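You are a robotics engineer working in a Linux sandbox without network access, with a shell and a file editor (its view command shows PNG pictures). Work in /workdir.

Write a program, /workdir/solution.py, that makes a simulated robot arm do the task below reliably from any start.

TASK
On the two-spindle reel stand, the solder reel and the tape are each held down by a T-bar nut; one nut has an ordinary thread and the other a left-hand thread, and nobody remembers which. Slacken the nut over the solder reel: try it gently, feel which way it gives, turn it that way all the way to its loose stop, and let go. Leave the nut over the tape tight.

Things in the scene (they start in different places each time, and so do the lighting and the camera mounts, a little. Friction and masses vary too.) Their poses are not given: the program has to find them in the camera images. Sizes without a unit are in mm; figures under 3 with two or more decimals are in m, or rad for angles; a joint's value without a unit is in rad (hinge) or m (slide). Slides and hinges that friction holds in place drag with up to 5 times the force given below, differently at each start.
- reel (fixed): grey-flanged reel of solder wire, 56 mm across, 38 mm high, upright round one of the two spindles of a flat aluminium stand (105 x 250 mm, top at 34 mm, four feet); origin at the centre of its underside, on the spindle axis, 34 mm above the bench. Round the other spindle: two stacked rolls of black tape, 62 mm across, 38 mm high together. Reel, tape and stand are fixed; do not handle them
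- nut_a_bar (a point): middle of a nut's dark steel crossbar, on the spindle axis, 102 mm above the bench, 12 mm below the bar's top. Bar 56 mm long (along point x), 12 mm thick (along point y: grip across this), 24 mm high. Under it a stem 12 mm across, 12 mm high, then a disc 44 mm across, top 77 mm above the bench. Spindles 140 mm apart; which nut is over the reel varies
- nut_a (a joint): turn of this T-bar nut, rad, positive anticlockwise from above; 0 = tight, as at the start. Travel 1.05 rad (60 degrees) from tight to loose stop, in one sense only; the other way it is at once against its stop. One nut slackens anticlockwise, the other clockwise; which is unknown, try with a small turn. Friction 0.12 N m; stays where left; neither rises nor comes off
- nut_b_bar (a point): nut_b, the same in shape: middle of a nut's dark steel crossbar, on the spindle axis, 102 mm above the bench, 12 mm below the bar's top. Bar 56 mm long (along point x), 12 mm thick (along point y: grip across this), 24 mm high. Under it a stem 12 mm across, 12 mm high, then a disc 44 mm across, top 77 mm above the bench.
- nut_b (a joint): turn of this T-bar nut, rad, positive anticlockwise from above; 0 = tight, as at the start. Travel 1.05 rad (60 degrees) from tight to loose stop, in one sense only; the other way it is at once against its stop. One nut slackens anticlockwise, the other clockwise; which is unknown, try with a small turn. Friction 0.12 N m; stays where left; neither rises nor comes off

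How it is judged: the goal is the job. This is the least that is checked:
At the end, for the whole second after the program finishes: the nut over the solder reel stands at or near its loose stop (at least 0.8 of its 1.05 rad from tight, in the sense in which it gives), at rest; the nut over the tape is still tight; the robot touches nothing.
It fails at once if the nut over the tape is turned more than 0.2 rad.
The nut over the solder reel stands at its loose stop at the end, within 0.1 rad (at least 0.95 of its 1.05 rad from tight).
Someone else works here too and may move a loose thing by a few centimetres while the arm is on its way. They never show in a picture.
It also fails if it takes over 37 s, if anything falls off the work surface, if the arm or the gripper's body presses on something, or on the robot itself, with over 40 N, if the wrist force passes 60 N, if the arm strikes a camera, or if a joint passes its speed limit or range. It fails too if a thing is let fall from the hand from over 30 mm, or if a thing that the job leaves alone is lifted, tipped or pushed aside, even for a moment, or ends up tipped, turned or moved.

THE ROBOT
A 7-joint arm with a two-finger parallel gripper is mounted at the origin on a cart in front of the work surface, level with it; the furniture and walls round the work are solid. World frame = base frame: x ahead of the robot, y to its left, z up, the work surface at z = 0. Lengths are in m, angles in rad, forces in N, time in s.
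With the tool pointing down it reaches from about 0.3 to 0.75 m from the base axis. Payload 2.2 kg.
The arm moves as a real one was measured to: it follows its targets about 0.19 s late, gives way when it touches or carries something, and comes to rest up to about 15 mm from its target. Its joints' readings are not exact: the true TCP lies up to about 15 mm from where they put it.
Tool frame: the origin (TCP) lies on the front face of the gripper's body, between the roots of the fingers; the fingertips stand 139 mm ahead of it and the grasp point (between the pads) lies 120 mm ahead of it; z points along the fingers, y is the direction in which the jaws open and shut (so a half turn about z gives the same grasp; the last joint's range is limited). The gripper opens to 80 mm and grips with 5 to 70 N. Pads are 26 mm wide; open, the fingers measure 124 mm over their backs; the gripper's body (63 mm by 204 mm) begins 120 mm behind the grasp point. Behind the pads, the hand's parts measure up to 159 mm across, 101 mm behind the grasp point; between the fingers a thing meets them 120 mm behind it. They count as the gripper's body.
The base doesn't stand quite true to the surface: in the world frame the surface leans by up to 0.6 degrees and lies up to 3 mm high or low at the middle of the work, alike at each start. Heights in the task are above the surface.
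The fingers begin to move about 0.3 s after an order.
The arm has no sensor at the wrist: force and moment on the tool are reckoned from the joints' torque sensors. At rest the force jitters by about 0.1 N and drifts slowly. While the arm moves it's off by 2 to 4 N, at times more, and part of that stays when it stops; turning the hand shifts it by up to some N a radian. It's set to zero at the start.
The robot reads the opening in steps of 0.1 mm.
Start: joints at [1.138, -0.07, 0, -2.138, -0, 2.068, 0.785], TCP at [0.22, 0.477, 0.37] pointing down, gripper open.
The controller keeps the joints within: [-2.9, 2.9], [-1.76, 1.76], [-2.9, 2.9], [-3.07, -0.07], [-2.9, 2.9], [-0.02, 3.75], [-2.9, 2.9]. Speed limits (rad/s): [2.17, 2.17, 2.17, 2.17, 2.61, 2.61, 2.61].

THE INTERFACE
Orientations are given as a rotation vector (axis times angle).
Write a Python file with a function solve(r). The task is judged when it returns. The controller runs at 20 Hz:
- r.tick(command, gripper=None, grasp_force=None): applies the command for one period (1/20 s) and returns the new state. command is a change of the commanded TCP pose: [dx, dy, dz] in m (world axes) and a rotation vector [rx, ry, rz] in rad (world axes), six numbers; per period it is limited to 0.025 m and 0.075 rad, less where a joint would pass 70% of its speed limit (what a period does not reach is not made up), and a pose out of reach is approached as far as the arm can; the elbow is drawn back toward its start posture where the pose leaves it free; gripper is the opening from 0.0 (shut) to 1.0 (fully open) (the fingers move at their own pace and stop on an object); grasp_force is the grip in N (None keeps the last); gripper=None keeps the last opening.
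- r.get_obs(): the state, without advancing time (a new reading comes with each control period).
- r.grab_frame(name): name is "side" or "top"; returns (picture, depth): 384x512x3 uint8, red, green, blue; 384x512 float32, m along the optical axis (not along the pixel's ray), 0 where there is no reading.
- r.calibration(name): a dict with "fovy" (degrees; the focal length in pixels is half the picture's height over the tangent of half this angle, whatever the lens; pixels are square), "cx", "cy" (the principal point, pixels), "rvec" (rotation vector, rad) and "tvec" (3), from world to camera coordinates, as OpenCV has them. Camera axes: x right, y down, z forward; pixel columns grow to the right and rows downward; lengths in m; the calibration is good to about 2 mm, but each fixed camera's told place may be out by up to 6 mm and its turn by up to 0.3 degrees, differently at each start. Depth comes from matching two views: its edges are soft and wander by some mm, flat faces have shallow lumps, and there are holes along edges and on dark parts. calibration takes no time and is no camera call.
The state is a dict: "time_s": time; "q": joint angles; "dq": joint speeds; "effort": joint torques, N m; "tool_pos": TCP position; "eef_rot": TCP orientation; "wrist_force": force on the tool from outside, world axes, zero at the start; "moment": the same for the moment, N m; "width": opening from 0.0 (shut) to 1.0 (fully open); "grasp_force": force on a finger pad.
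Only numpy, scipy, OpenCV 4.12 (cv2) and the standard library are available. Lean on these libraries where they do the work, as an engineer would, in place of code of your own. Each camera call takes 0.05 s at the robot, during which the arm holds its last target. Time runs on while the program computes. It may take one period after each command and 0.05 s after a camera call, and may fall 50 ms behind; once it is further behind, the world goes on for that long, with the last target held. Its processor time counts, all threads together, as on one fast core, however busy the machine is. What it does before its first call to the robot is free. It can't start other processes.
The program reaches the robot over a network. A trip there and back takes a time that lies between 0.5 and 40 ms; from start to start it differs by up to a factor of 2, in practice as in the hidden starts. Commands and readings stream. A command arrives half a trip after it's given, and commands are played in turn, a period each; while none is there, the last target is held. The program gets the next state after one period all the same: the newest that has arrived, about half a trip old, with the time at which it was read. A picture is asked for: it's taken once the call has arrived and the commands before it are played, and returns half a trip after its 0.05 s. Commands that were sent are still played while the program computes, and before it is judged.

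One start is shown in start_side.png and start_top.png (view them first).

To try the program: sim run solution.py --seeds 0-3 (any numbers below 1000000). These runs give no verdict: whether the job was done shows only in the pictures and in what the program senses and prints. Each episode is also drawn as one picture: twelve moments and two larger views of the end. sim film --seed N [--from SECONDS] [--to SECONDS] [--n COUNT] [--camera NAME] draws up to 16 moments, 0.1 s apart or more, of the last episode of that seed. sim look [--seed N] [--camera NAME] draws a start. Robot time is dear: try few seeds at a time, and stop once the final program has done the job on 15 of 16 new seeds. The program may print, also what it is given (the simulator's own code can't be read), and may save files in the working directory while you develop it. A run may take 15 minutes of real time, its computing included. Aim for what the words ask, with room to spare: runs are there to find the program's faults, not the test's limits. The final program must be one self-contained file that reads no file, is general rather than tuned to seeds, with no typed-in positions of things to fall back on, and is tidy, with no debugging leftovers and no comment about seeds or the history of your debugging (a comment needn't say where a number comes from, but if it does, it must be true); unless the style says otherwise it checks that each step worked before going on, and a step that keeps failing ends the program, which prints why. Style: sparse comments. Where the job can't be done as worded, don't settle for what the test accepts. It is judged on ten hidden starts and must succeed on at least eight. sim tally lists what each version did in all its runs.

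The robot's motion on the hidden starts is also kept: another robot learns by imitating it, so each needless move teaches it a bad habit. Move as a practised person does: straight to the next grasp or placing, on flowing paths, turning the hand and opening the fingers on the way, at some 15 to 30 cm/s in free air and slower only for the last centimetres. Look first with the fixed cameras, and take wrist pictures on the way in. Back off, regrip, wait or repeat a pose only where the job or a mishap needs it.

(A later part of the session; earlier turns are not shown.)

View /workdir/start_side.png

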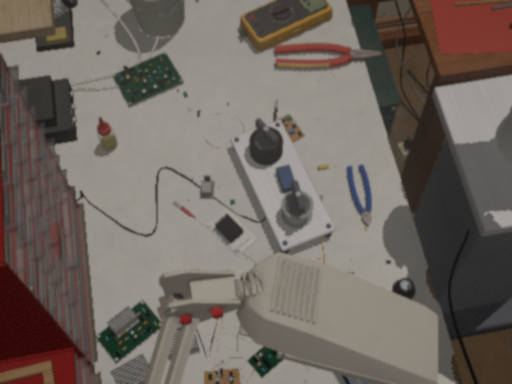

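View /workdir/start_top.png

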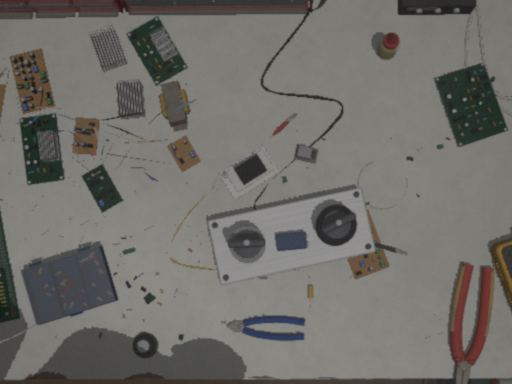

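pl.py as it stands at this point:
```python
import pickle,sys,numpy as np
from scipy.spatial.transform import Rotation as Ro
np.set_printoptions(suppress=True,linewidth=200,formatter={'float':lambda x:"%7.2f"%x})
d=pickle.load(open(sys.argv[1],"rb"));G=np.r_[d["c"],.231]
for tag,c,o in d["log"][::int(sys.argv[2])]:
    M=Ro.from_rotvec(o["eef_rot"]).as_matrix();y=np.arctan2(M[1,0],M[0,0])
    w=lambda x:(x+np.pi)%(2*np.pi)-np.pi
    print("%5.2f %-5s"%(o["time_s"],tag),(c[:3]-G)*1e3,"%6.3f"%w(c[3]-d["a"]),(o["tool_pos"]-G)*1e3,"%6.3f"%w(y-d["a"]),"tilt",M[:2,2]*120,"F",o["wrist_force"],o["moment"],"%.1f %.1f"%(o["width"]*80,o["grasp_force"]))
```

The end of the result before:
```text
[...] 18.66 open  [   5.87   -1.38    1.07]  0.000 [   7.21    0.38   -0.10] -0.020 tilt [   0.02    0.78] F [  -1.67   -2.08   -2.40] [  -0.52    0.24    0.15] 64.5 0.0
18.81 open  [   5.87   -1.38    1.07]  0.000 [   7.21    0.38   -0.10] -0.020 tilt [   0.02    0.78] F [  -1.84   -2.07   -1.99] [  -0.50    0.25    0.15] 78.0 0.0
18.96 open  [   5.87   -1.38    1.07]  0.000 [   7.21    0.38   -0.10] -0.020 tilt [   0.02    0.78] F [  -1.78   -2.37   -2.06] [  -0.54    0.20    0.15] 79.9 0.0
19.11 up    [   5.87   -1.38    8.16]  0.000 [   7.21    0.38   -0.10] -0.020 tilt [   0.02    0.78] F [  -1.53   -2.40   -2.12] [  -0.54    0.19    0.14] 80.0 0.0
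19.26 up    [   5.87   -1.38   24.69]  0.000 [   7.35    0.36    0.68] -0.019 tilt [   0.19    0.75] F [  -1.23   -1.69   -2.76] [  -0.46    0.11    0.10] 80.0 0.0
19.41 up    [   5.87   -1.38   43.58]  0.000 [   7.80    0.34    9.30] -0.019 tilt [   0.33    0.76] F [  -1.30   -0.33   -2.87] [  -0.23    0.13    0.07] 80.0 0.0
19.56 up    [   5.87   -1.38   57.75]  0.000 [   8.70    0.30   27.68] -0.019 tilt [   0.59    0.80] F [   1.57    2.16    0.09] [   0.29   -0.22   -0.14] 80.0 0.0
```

View /workdir/pics/film_10_0.png

```bash
cd /workdir; python3 pl.py data/e54827.pkl 4 | tail -n +14; cat > v3.py <<'E'
import pickle,glob,cv2,numpy as np
from scipy.spatial.transform import Rotation as Ro
rows=[]
for f in sorted(glob.glob("data/e*.pkl")):
  d=pickle.load(open(f,"rb"))
  for n in("side",):
    c=d["cal"][n];F=192/np.tan(np.radians(c["fovy"])/2);R=cv2.Rodrigues(c["rvec"])[0]
    def px(p):q=R@p+c["tvec"];return q[:2]/q[2]*F+[c["cx"],c["cy"]]
    u,v=px(np.r_[d["c"],.17]).astype(int);row=[]
    for k in("hover","down","grip"):
        im=d["pics"][k][n][0][max(v-70,0):,u-60:u+60,::-1][:130];im=cv2.resize(im,None,fx=4,fy=4,interpolation=cv2.INTER_CUBIC)
        o=d["pics"][k]["obs"];M=Ro.from_rotvec(o["eef_rot"]).as_matrix()
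        for s in(1,-1):
          for x in(-.013,.013):
            p=(px(o["tool_pos"]+M@[x,s*o["width"]*.04,.139])-[u-60,max(v-70,0)]+.5)*4
            cv2.circle(im,tuple(int(a) for a in p),2,(0,0,255),-1)
        row.append(im)
    rows.append(np.hstack(row))
cv2.imwrite("a.png",np.vstack(rows))
E
python3 v3.py
```

View /workdir/a.png

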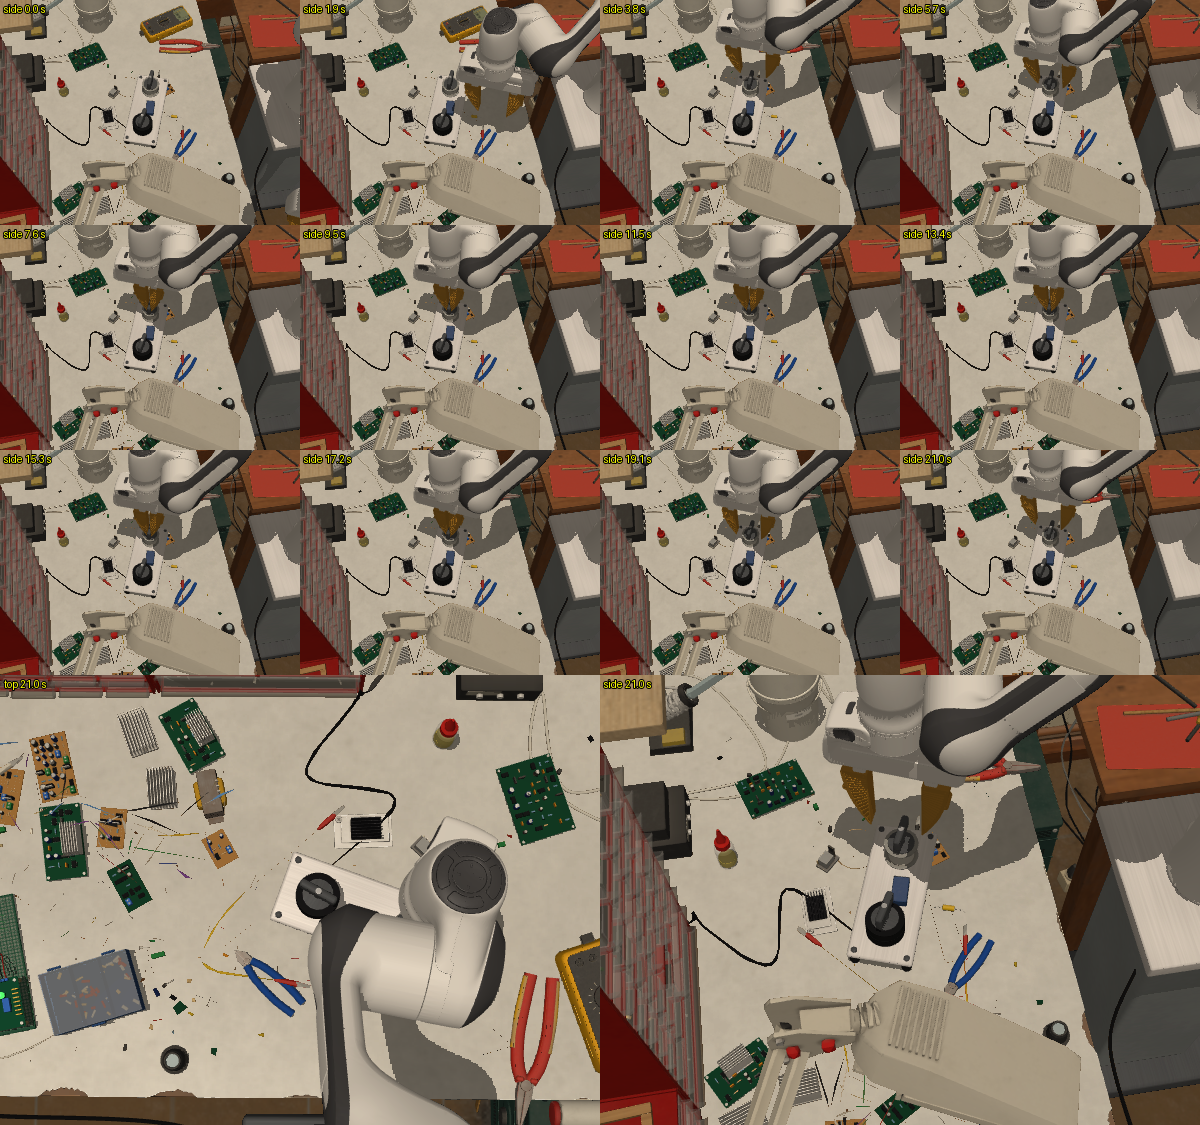

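```text
 2.76 hover [   0.00   -0.00   60.00]  0.000 [  -9.90    0.77   60.49] -0.019 tilt [  -0.55   -0.45] F [   1.78    2.90   -1.44] [  -0.20   -0.12   -0.12] 80.0 0.0
 2.96 hover [   0.00   -0.00   60.00]  0.000 [  -6.34    0.94   58.61] -0.012 tilt [  -0.85   -1.03] F [   0.24    3.76   -0.63] [  -0.02   -0.07   -0.02] 80.0 0.0
 3.16 hover [   0.00   -0.00   60.00]  0.000 [  -5.61    2.02   58.64] -0.009 tilt [  -0.79   -0.93] F [   0.82    3.99   -0.29] [   0.01   -0.09   -0.06] 80.0 0.0
 3.36 hover [   0.00   -0.00   60.00]  0.000 [  -5.48    1.65   58.56] -0.010 tilt [  -0.77   -0.79] F [   0.40    4.19   -0.25] [   0.00   -0.06   -0.03] 80.0 0.0
 3.56 hover [   0.00   -0.00   60.00]  0.000 [  -5.38    1.62   58.41] -0.010 tilt [  -0.77   -0.65] F [   1.05    4.35   -0.32] [   0.01   -0.08   -0.07] 80.0 0.0
 3.88 down  [   0.33   -0.10   56.45]  0.000 [  -5.29    1.55   58.24] -0.010 tilt [  -0.78   -0.49] F [   0.90    5.11   -0.98] [  -0.05   -0.07   -0.05] 80.0 0.0
 4.08 down  [   1.51   -0.47   43.55]  0.000 [  -5.16    1.65   56.45] -0.010 tilt [  -1.04   -0.52] F [   0.58    5.64   -1.33] [  -0.05   -0.05   -0.03] 80.0 0.0
 4.28 down  [   3.07   -0.95   26.45]  0.000 [  -2.65    0.77   46.74] -0.010 tilt [  -1.18   -1.08] F [   1.42    3.75   -0.17] [  -0.01   -0.09   -0.11] 80.0 0.0
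 4.47 down  [   4.51   -1.40   10.75]  0.000 [   0.37    0.12   29.51] -0.010 tilt [  -1.45   -1.33] F [   0.88    1.45   -1.02] [  -0.12   -0.08   -0.05] 80.0 0.0
 4.67 down  [   5.31   -1.64    2.05]  0.000 [   2.28   -0.43   12.53] -0.009 tilt [  -1.81   -1.49] F [   1.29    3.27    0.02] [   0.06   -0.12   -0.10] 80.0 0.0
 4.88 rest  [   5.35   -1.65    1.63]  0.000 [   3.45   -0.92    2.94] -0.009 tilt [  -2.07   -1.61] F [   2.80    3.09    1.30] [   0.14   -0.16   -0.23] 80.0 0.0
 5.08 rest  [   5.35   -1.65    1.63]  0.000 [   3.75   -0.96    1.57] -0.010 tilt [  -1.98   -1.34] F [   2.23    2.53    1.19] [   0.10   -0.14   -0.17] 80.0 0.0
 5.28 rest  [   5.35   -1.65    1.63]  0.000 [   3.86   -0.91    1.25] -0.010 tilt [  -1.89   -1.02] F [   2.75    3.46    1.95] [   0.16   -0.14   -0.20] 80.0 0.0
 5.47 rest  [   5.35   -1.65    1.63]  0.000 [   3.93   -0.75    0.95] -0.010 tilt [  -1.84   -0.71] F [   1.99    3.02    1.99] [   0.17   -0.15   -0.17] 80.0 0.0
 5.67 rest  [   5.35   -1.65    1.63]  0.000 [   3.99   -0.60    0.69] -0.010 tilt [  -1.80   -0.41] F [   1.73    3.34    2.07] [   0.17   -0.13   -0.13] 80.0 0.0
 5.99 close [   5.35   -1.65    1.63]  0.000 [   4.02   -0.57    0.41] -0.011 tilt [  -1.74   -0.08] F [   0.72    2.79    2.09] [   0.16   -0.09   -0.08] 80.0 0.0
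 6.19 close [   5.35   -1.65    1.63]  0.000 [   4.09   -0.30    0.26] -0.011 tilt [  -1.71    0.12] F [   0.93    2.78    1.55] [   0.11   -0.10   -0.05] 78.4 0.0
 6.39 close [   5.35   -1.65    1.63]  0.000 [   4.13   -0.20    0.09] -0.011 tilt [  -1.68    0.35] F [  -0.03    3.05    1.78] [   0.11   -0.06   -0.01] 60.2 0.0
 6.59 close [   5.35   -1.65    1.63]  0.000 [   4.16   -0.14   -0.05] -0.011 tilt [  -1.64    0.57] F [   0.98    3.23    1.30] [   0.09   -0.10   -0.06] 40.4 0.0
 6.79 close [   5.35   -1.65    1.63]  0.000 [   4.57   -0.01   -0.02] -0.011 tilt [  -1.37    0.72] F [   6.21    5.29   -1.92] [   0.73   -1.51   -0.18] 20.6 2.7
 6.99 close [   5.35   -1.65    1.63]  0.000 [   7.35    1.36    0.22] -0.008 tilt [   0.25    0.57] F [   2.85    5.63    2.35] [   0.47   -0.14   -0.65] 10.3 39.9
 7.19 close [   5.35   -1.65    1.63]  0.000 [   7.30    1.15    0.19] -0.008 tilt [   0.28    0.75] F [   2.11    5.22    2.99] [   0.46   -0.06   -0.62] 10.3 39.9
 7.39 close [   5.35   -1.65    1.63]  0.000 [   7.27    0.97    0.19] -0.009 tilt [   0.31    0.92] F [   2.11    4.85    3.02] [   0.42   -0.03   -0.60] 10.3 39.9
 7.59 close [   5.35   -1.65    1.63]  0.000 [   7.24    0.81    0.18] -0.009 tilt [   0.33    1.07] F [   1.82    4.84    3.06] [   0.36   -0.01   -0.56] 10.1 39.9
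 7.79 close [   5.35   -1.65    1.63]  0.000 [   7.22    0.65    0.18] -0.010 tilt [   0.35    1.20] F [   2.01    4.64    3.32] [   0.32    0.00   -0.59] 10.1 39.9
 8.11 p0    [   7.35   -1.65    1.63]  0.000 [   7.19    0.49    0.17] -0.011 tilt [   0.38    1.37] F [   2.34    4.22    3.44] [   0.27   -0.01   -0.59] 10.1 39.9
 8.31 p0    [   9.35   -1.65    1.63]  0.000 [   7.20    0.40    0.17] -0.011 tilt [   0.40    1.46] F [   1.55    4.10    3.99] [   0.17    0.19   -0.59] 10.1 39.9
 8.51 p0    [   9.35   -1.65    1.63]  0.000 [   7.20    0.28    0.15] -0.011 tilt [   0.42    1.56] F [   0.97    3.90    4.52] [   0.17    0.33   -0.57] 10.1 39.9
 8.71 p0    [   9.35   -1.65    1.63]  0.000 [   7.19    0.17    0.14] -0.012 tilt [   0.44    1.67] F [   0.59    3.80    4.78] [   0.15    0.42   -0.55] 10.1 39.9
 8.91 p0    [   8.76   -1.65    1.63]  0.000 [   7.17    0.09    0.13] -0.012 tilt [   0.44    1.74] F [   0.46    3.93    4.82] [   0.16    0.43   -0.55] 10.1 39.9
 9.11 p0    [   1.94   -1.65    1.63]  0.000 [   7.16    0.02    0.14] -0.011 tilt [   0.45    1.78] F [   0.80    4.04    4.20] [   0.24    0.36   -0.56] 10.1 39.9
 9.31 p0    [   1.35   -1.65    1.63]  0.000 [   7.08   -0.04    0.13] -0.011 tilt [   0.45    1.83] F [   2.13    4.48    3.23] [   0.23   -0.09   -0.58] 10.1 39.9
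 9.51 p0    [   1.35   -1.65    1.63]  0.000 [   7.08   -0.07    0.13] -0.011 tilt [   0.46    1.86] F [   2.15    4.27    3.28] [   0.23   -0.10   -0.60] 10.1 39.9
 9.71 p0    [   1.35   -1.65    1.63]  0.000 [   7.07   -0.10    0.13] -0.011 tilt [   0.46    1.88] F [   2.30    4.49    3.38] [   0.24   -0.12   -0.60] 10.1 39.9
 9.91 p1    [   3.35    0.35    1.63]  0.000 [   7.07   -0.10    0.12] -0.010 tilt [   0.46    1.89] F [   1.96    4.05    3.47] [   0.18   -0.11   -0.58] 10.1 39.9
10.11 p1    [   5.35    2.35    1.63]  0.000 [   7.12    0.26    0.11] -0.010 tilt [   0.41    1.67] F [   1.79    2.43    3.97] [  -0.25   -0.14   -0.57] 10.1 39.9
10.31 p1    [   5.35    2.35    1.63]  0.000 [   7.15    0.45    0.11] -0.010 tilt [   0.37    1.50] F [   2.50    2.21    3.43] [  -0.27   -0.23   -0.59] 10.1 39.9
10.51 p1    [   5.35    2.35    1.63]  0.000 [   7.15    0.45    0.10] -0.010 tilt [   0.37    1.51] F [   2.83    2.23    3.68] [  -0.26   -0.25   -0.60] 10.1 39.9
10.71 p1    [   5.35    1.75    1.63]  0.000 [   7.15    0.45    0.10] -0.010 tilt [   0.37    1.51] F [   2.90    2.20    3.42] [  -0.27   -0.26   -0.59] 10.1 39.9
10.91 p1    [   5.35   -5.06    1.63]  0.000 [   7.12    0.28    0.10] -0.010 tilt [   0.38    1.54] F [   3.50    4.21    3.49] [   0.33   -0.37   -0.61] 10.1 39.9
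11.11 p1    [   5.35   -5.65    1.63]  0.000 [   7.09    0.11    0.10] -0.011 tilt [   0.39    1.60] F [   3.84    5.86    3.55] [   0.72   -0.43   -0.63] 10.1 39.9
11.31 p1    [   5.35   -5.65    1.63]  0.000 [   7.08    0.06    0.09] -0.011 tilt [   0.39    1.65] F [   3.69    5.46    3.36] [   0.68   -0.43   -0.62] 10.1 39.9
11.51 p1    [   5.35   -5.65    1.63]  0.000 [   7.07    0.02    0.09] -0.011 tilt [   0.40    1.69] F [   3.92    5.33    3.45] [   0.67   -0.42   -0.65] 10.1 39.9
11.71 c     [   5.35   -3.65    1.63]  0.000 [   7.07   -0.01    0.09] -0.011 tilt [   0.41    1.73] F [   3.85    5.10    3.29] [   0.58   -0.40   -0.64] 10.1 39.9
11.91 c     [   5.35   -1.65    1.63]  0.000 [   7.08    0.06    0.09] -0.011 tilt [   0.41    1.76] F [   3.55    3.55    3.22] [   0.11   -0.32   -0.63] 10.1 39.9
12.11 c     [   5.35   -1.65    1.63]  0.000 [   7.07    0.04    0.09] -0.011 tilt [   0.42    1.78] F [   3.37    3.06    3.23] [   0.08   -0.33   -0.63] 10.1 39.9
12.31 c     [   5.35   -1.65    1.63]  0.000 [   7.07    0.01    0.09] -0.011 tilt [   0.42    1.81] F [   3.44    3.38    3.26] [   0.07   -0.31   -0.62] 10.1 39.9
12.51 yaw   [   5.35   -1.65    1.63]  0.009 [   7.07   -0.01    0.09] -0.011 tilt [   0.42    1.82] F [   3.47    3.23    3.44] [   0.09   -0.32   -0.63] 10.1 39.9
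12.71 yaw   [   5.35   -1.65    1.63]  0.042 [   7.10    0.20    0.09] -0.009 tilt [   0.39    1.65] F [   3.22    3.31    3.88] [   0.09   -0.31   -0.63] 10.1 39.9
12.91 yaw   [   5.35   -1.65    1.63]  0.086 [   7.15    0.49    0.13]  0.008 tilt [   0.33    1.33] F [   0.05    3.71    4.18] [   0.18    0.67   -0.69] 10.3 40.0
13.11 yaw   [   5.35   -1.65    1.63]  0.127 [   6.80    0.32    0.12]  0.045 tilt [   0.12    1.35] F [  -0.86    3.52    4.46] [   0.17    0.80   -0.69] 10.3 40.0
13.31 yaw   [   5.35   -1.65    1.63]  0.149 [   6.42    0.12    0.11]  0.082 tilt [  -0.09    1.38] F [  -1.33    4.23    4.69] [   0.18    0.88   -0.65] 10.3 40.0
13.51 yawh  [   5.35   -1.65    1.63]  0.150 [   6.21   -0.00    0.10]  0.103 tilt [  -0.21    1.39] F [  -0.91    4.64    5.96] [   0.27    0.91   -0.73] 10.3 40.0
13.71 yawh  [   5.35   -1.65    1.63]  0.150 [   6.17   -0.01    0.11]  0.108 tilt [  -0.24    1.37] F [  -0.73    4.48    4.98] [   0.21    0.91   -0.73] 10.3 40.0
13.91 yawh  [   5.35   -1.65    1.63]  0.150 [   6.16   -0.01    0.10]  0.109 tilt [  -0.25    1.37] F [  -0.64    4.56    4.71] [   0.17    0.89   -0.73] 10.3 40.0
14.11 back  [   5.35   -1.65    1.63]  0.132 [   6.16   -0.01    0.10]  0.109 tilt [  -0.25    1.37] F [  -0.74    4.68    4.82] [   0.20    0.90   -0.73] 10.3 40.0
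14.31 back  [   5.35   -1.65    1.63]  0.075 [   6.15   -0.05    0.10]  0.106 tilt [  -0.25    1.37] F [  -0.70    5.45    4.65] [   0.38    0.85   -0.66] 10.3 40.0
14.51 back  [   5.35   -1.65    1.63]  0.018 [   6.15   -0.06    0.10]  0.071 tilt [  -0.25    1.37] F [   0.16    4.44    0.81] [   0.17    0.28   -0.22] 9.9 39.9
14.71 back  [   5.35   -1.65    1.63]  0.000 [   6.14   -0.05    0.10]  0.039 tilt [  -0.25    1.37] F [   1.86    4.97   -0.42] [   0.24   -0.10    0.17] 9.9 40.1
14.91 back  [   5.35   -1.65    1.63]  0.000 [   6.15   -0.04    0.10]  0.030 tilt [  -0.25    1.37] F [   2.85    5.42   -1.65] [   0.32   -0.57    0.25] 9.9 40.2
15.11 yaw   [   5.35   -1.65    1.63] -0.001 [   6.15   -0.03    0.10]  0.028 tilt [  -0.25    1.37] F [   3.30    4.79   -1.98] [   0.27   -0.66    0.26] 9.9 40.2
15.31 yaw   [   5.35   -1.65    1.63] -0.023 [   6.15   -0.01    0.10]  0.024 tilt [  -0.25    1.37] F [   3.98    4.99   -3.04] [   0.22   -0.91    0.29] 9.9 40.2
15.51 yaw   [   5.35   -1.65    1.63] -0.064 [   6.35    0.11    0.11]  0.003 tilt [  -0.14    1.35] F [   4.98    4.02   -3.30] [   0.25   -1.02    0.24] 10.0 40.2
15.71 yaw   [   5.35   -1.65    1.63] -0.108 [   6.71    0.29    0.11] -0.034 tilt [   0.07    1.32] F [   3.98    4.09   -3.71] [   0.35   -1.11    0.37] 10.0 40.2
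15.91 yaw   [   5.35   -1.65    1.63] -0.141 [   7.12    0.48    0.12] -0.075 tilt [   0.30    1.29] F [   3.08    5.28   -4.50] [   0.34   -1.17    0.51] 10.0 40.2
16.11 yawh  [   5.35   -1.65    1.63] -0.150 [   7.24    0.56    0.13] -0.104 tilt [   0.37    1.27] F [   2.61    2.85   -2.47] [   0.39   -1.13    0.67] 10.1 40.4
16.31 yawh  [   5.35   -1.65    1.63] -0.150 [   7.25    0.58    0.13] -0.110 tilt [   0.37    1.27] F [   2.53    3.23   -2.77] [   0.35   -1.13    0.75] 10.3 40.5
16.51 yawh  [   5.35   -1.65    1.63] -0.150 [   7.25    0.59    0.13] -0.111 tilt [   0.37    1.28] F [   2.58    2.88   -2.71] [   0.32   -1.12    0.76] 10.3 40.5
16.71 back  [   5.35   -1.65    1.63] -0.148 [   7.25    0.59    0.13] -0.111 tilt [   0.37    1.28] F [   2.58    3.01   -2.87] [   0.30   -1.11    0.75] 10.3 40.5
16.91 back  [   5.35   -1.65    1.63] -0.106 [   7.26    0.64    0.13] -0.111 tilt [   0.37    1.28] F [   2.30    2.12   -2.94] [   0.08   -1.08    0.74] 10.3 40.5
17.11 back  [   5.35   -1.65    1.63] -0.044 [   7.30    0.85    0.13] -0.093 tilt [   0.34    1.11] F [   2.47    2.06   -2.18] [  -0.05   -1.01    0.48] 10.0 40.2
17.31 back  [   5.35   -1.65    1.63] -0.002 [   7.29    0.80    0.12] -0.056 tilt [   0.34    1.10] F [   2.78    3.00   -2.09] [  -0.08   -0.94   -0.10] 9.8 40.0
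17.51 back  [   5.35   -1.65    1.63]  0.000 [   7.28    0.78    0.13] -0.037 tilt [   0.34    1.11] F [   2.97    3.16   -1.81] [  -0.03   -0.75   -0.41] 9.9 40.0
17.71 back  [   5.35   -1.65    1.63]  0.000 [   7.28    0.78    0.13] -0.035 tilt [   0.34    1.11] F [   2.65    3.40   -1.65] [  -0.01   -0.71   -0.42] 9.9 40.0
17.91 open  [   5.35   -1.65    1.63]  0.000 [   7.28    0.77    0.13] -0.034 tilt [   0.34    1.11] F [   2.86    3.55   -1.34] [  -0.01   -0.73   -0.43] 9.9 40.0
18.11 open  [   5.35   -1.65    1.63]  0.000 [   7.28    0.78    0.13] -0.032 tilt [   0.34    1.11] F [   2.55    3.17   -0.72] [  -0.04   -0.37   -0.13] 11.8 3.7
18.31 open  [   5.35   -1.65    1.63]  0.000 [   7.24    0.53    0.13] -0.023 tilt [   0.34    1.11] F [   1.76    1.67    0.67] [  -0.02   -0.07   -0.13] 29.7 0.0
18.51 open  [   5.35   -1.65    1.63]  0.000 [   7.22    0.39    0.13] -0.021 tilt [   0.34    1.10] F [   1.16    1.91    0.75] [   0.00   -0.08   -0.09] 49.5 0.0
18.71 open  [   5.35   -1.65    1.63]  0.000 [   7.22    0.39    0.13] -0.021 tilt [   0.34    1.10] F [   1.32    1.82    0.72] [  -0.00   -0.05   -0.10] 69.4 0.0
18.91 open  [   5.35   -1.65    1.63]  0.000 [   7.22    0.39    0.12] -0.021 tilt [   0.34    1.10] F [   1.47    1.76    0.67] [  -0.01   -0.08   -0.10] 79.8 0.0
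19.11 up    [   5.35   -1.65    8.71]  0.000 [   7.22    0.39    0.12] -0.021 tilt [   0.34    1.10] F [   1.23    1.54    0.79] [  -0.01   -0.07   -0.11] 80.0 0.0
19.31 up    [   5.35   -1.65   31.63]  0.000 [   7.30    0.39    2.57] -0.021 tilt [   0.51    1.07] F [   2.86    2.16   -0.93] [  -0.09   -0.10   -0.23] 80.0 0.0
19.51 up    [   5.35   -1.65   54.54]  0.000 [   8.03    0.43   21.50] -0.020 tilt [   0.57    1.15] F [   2.22    2.04   -0.56] [  -0.10   -0.08   -0.16] 80.0 0.0
```

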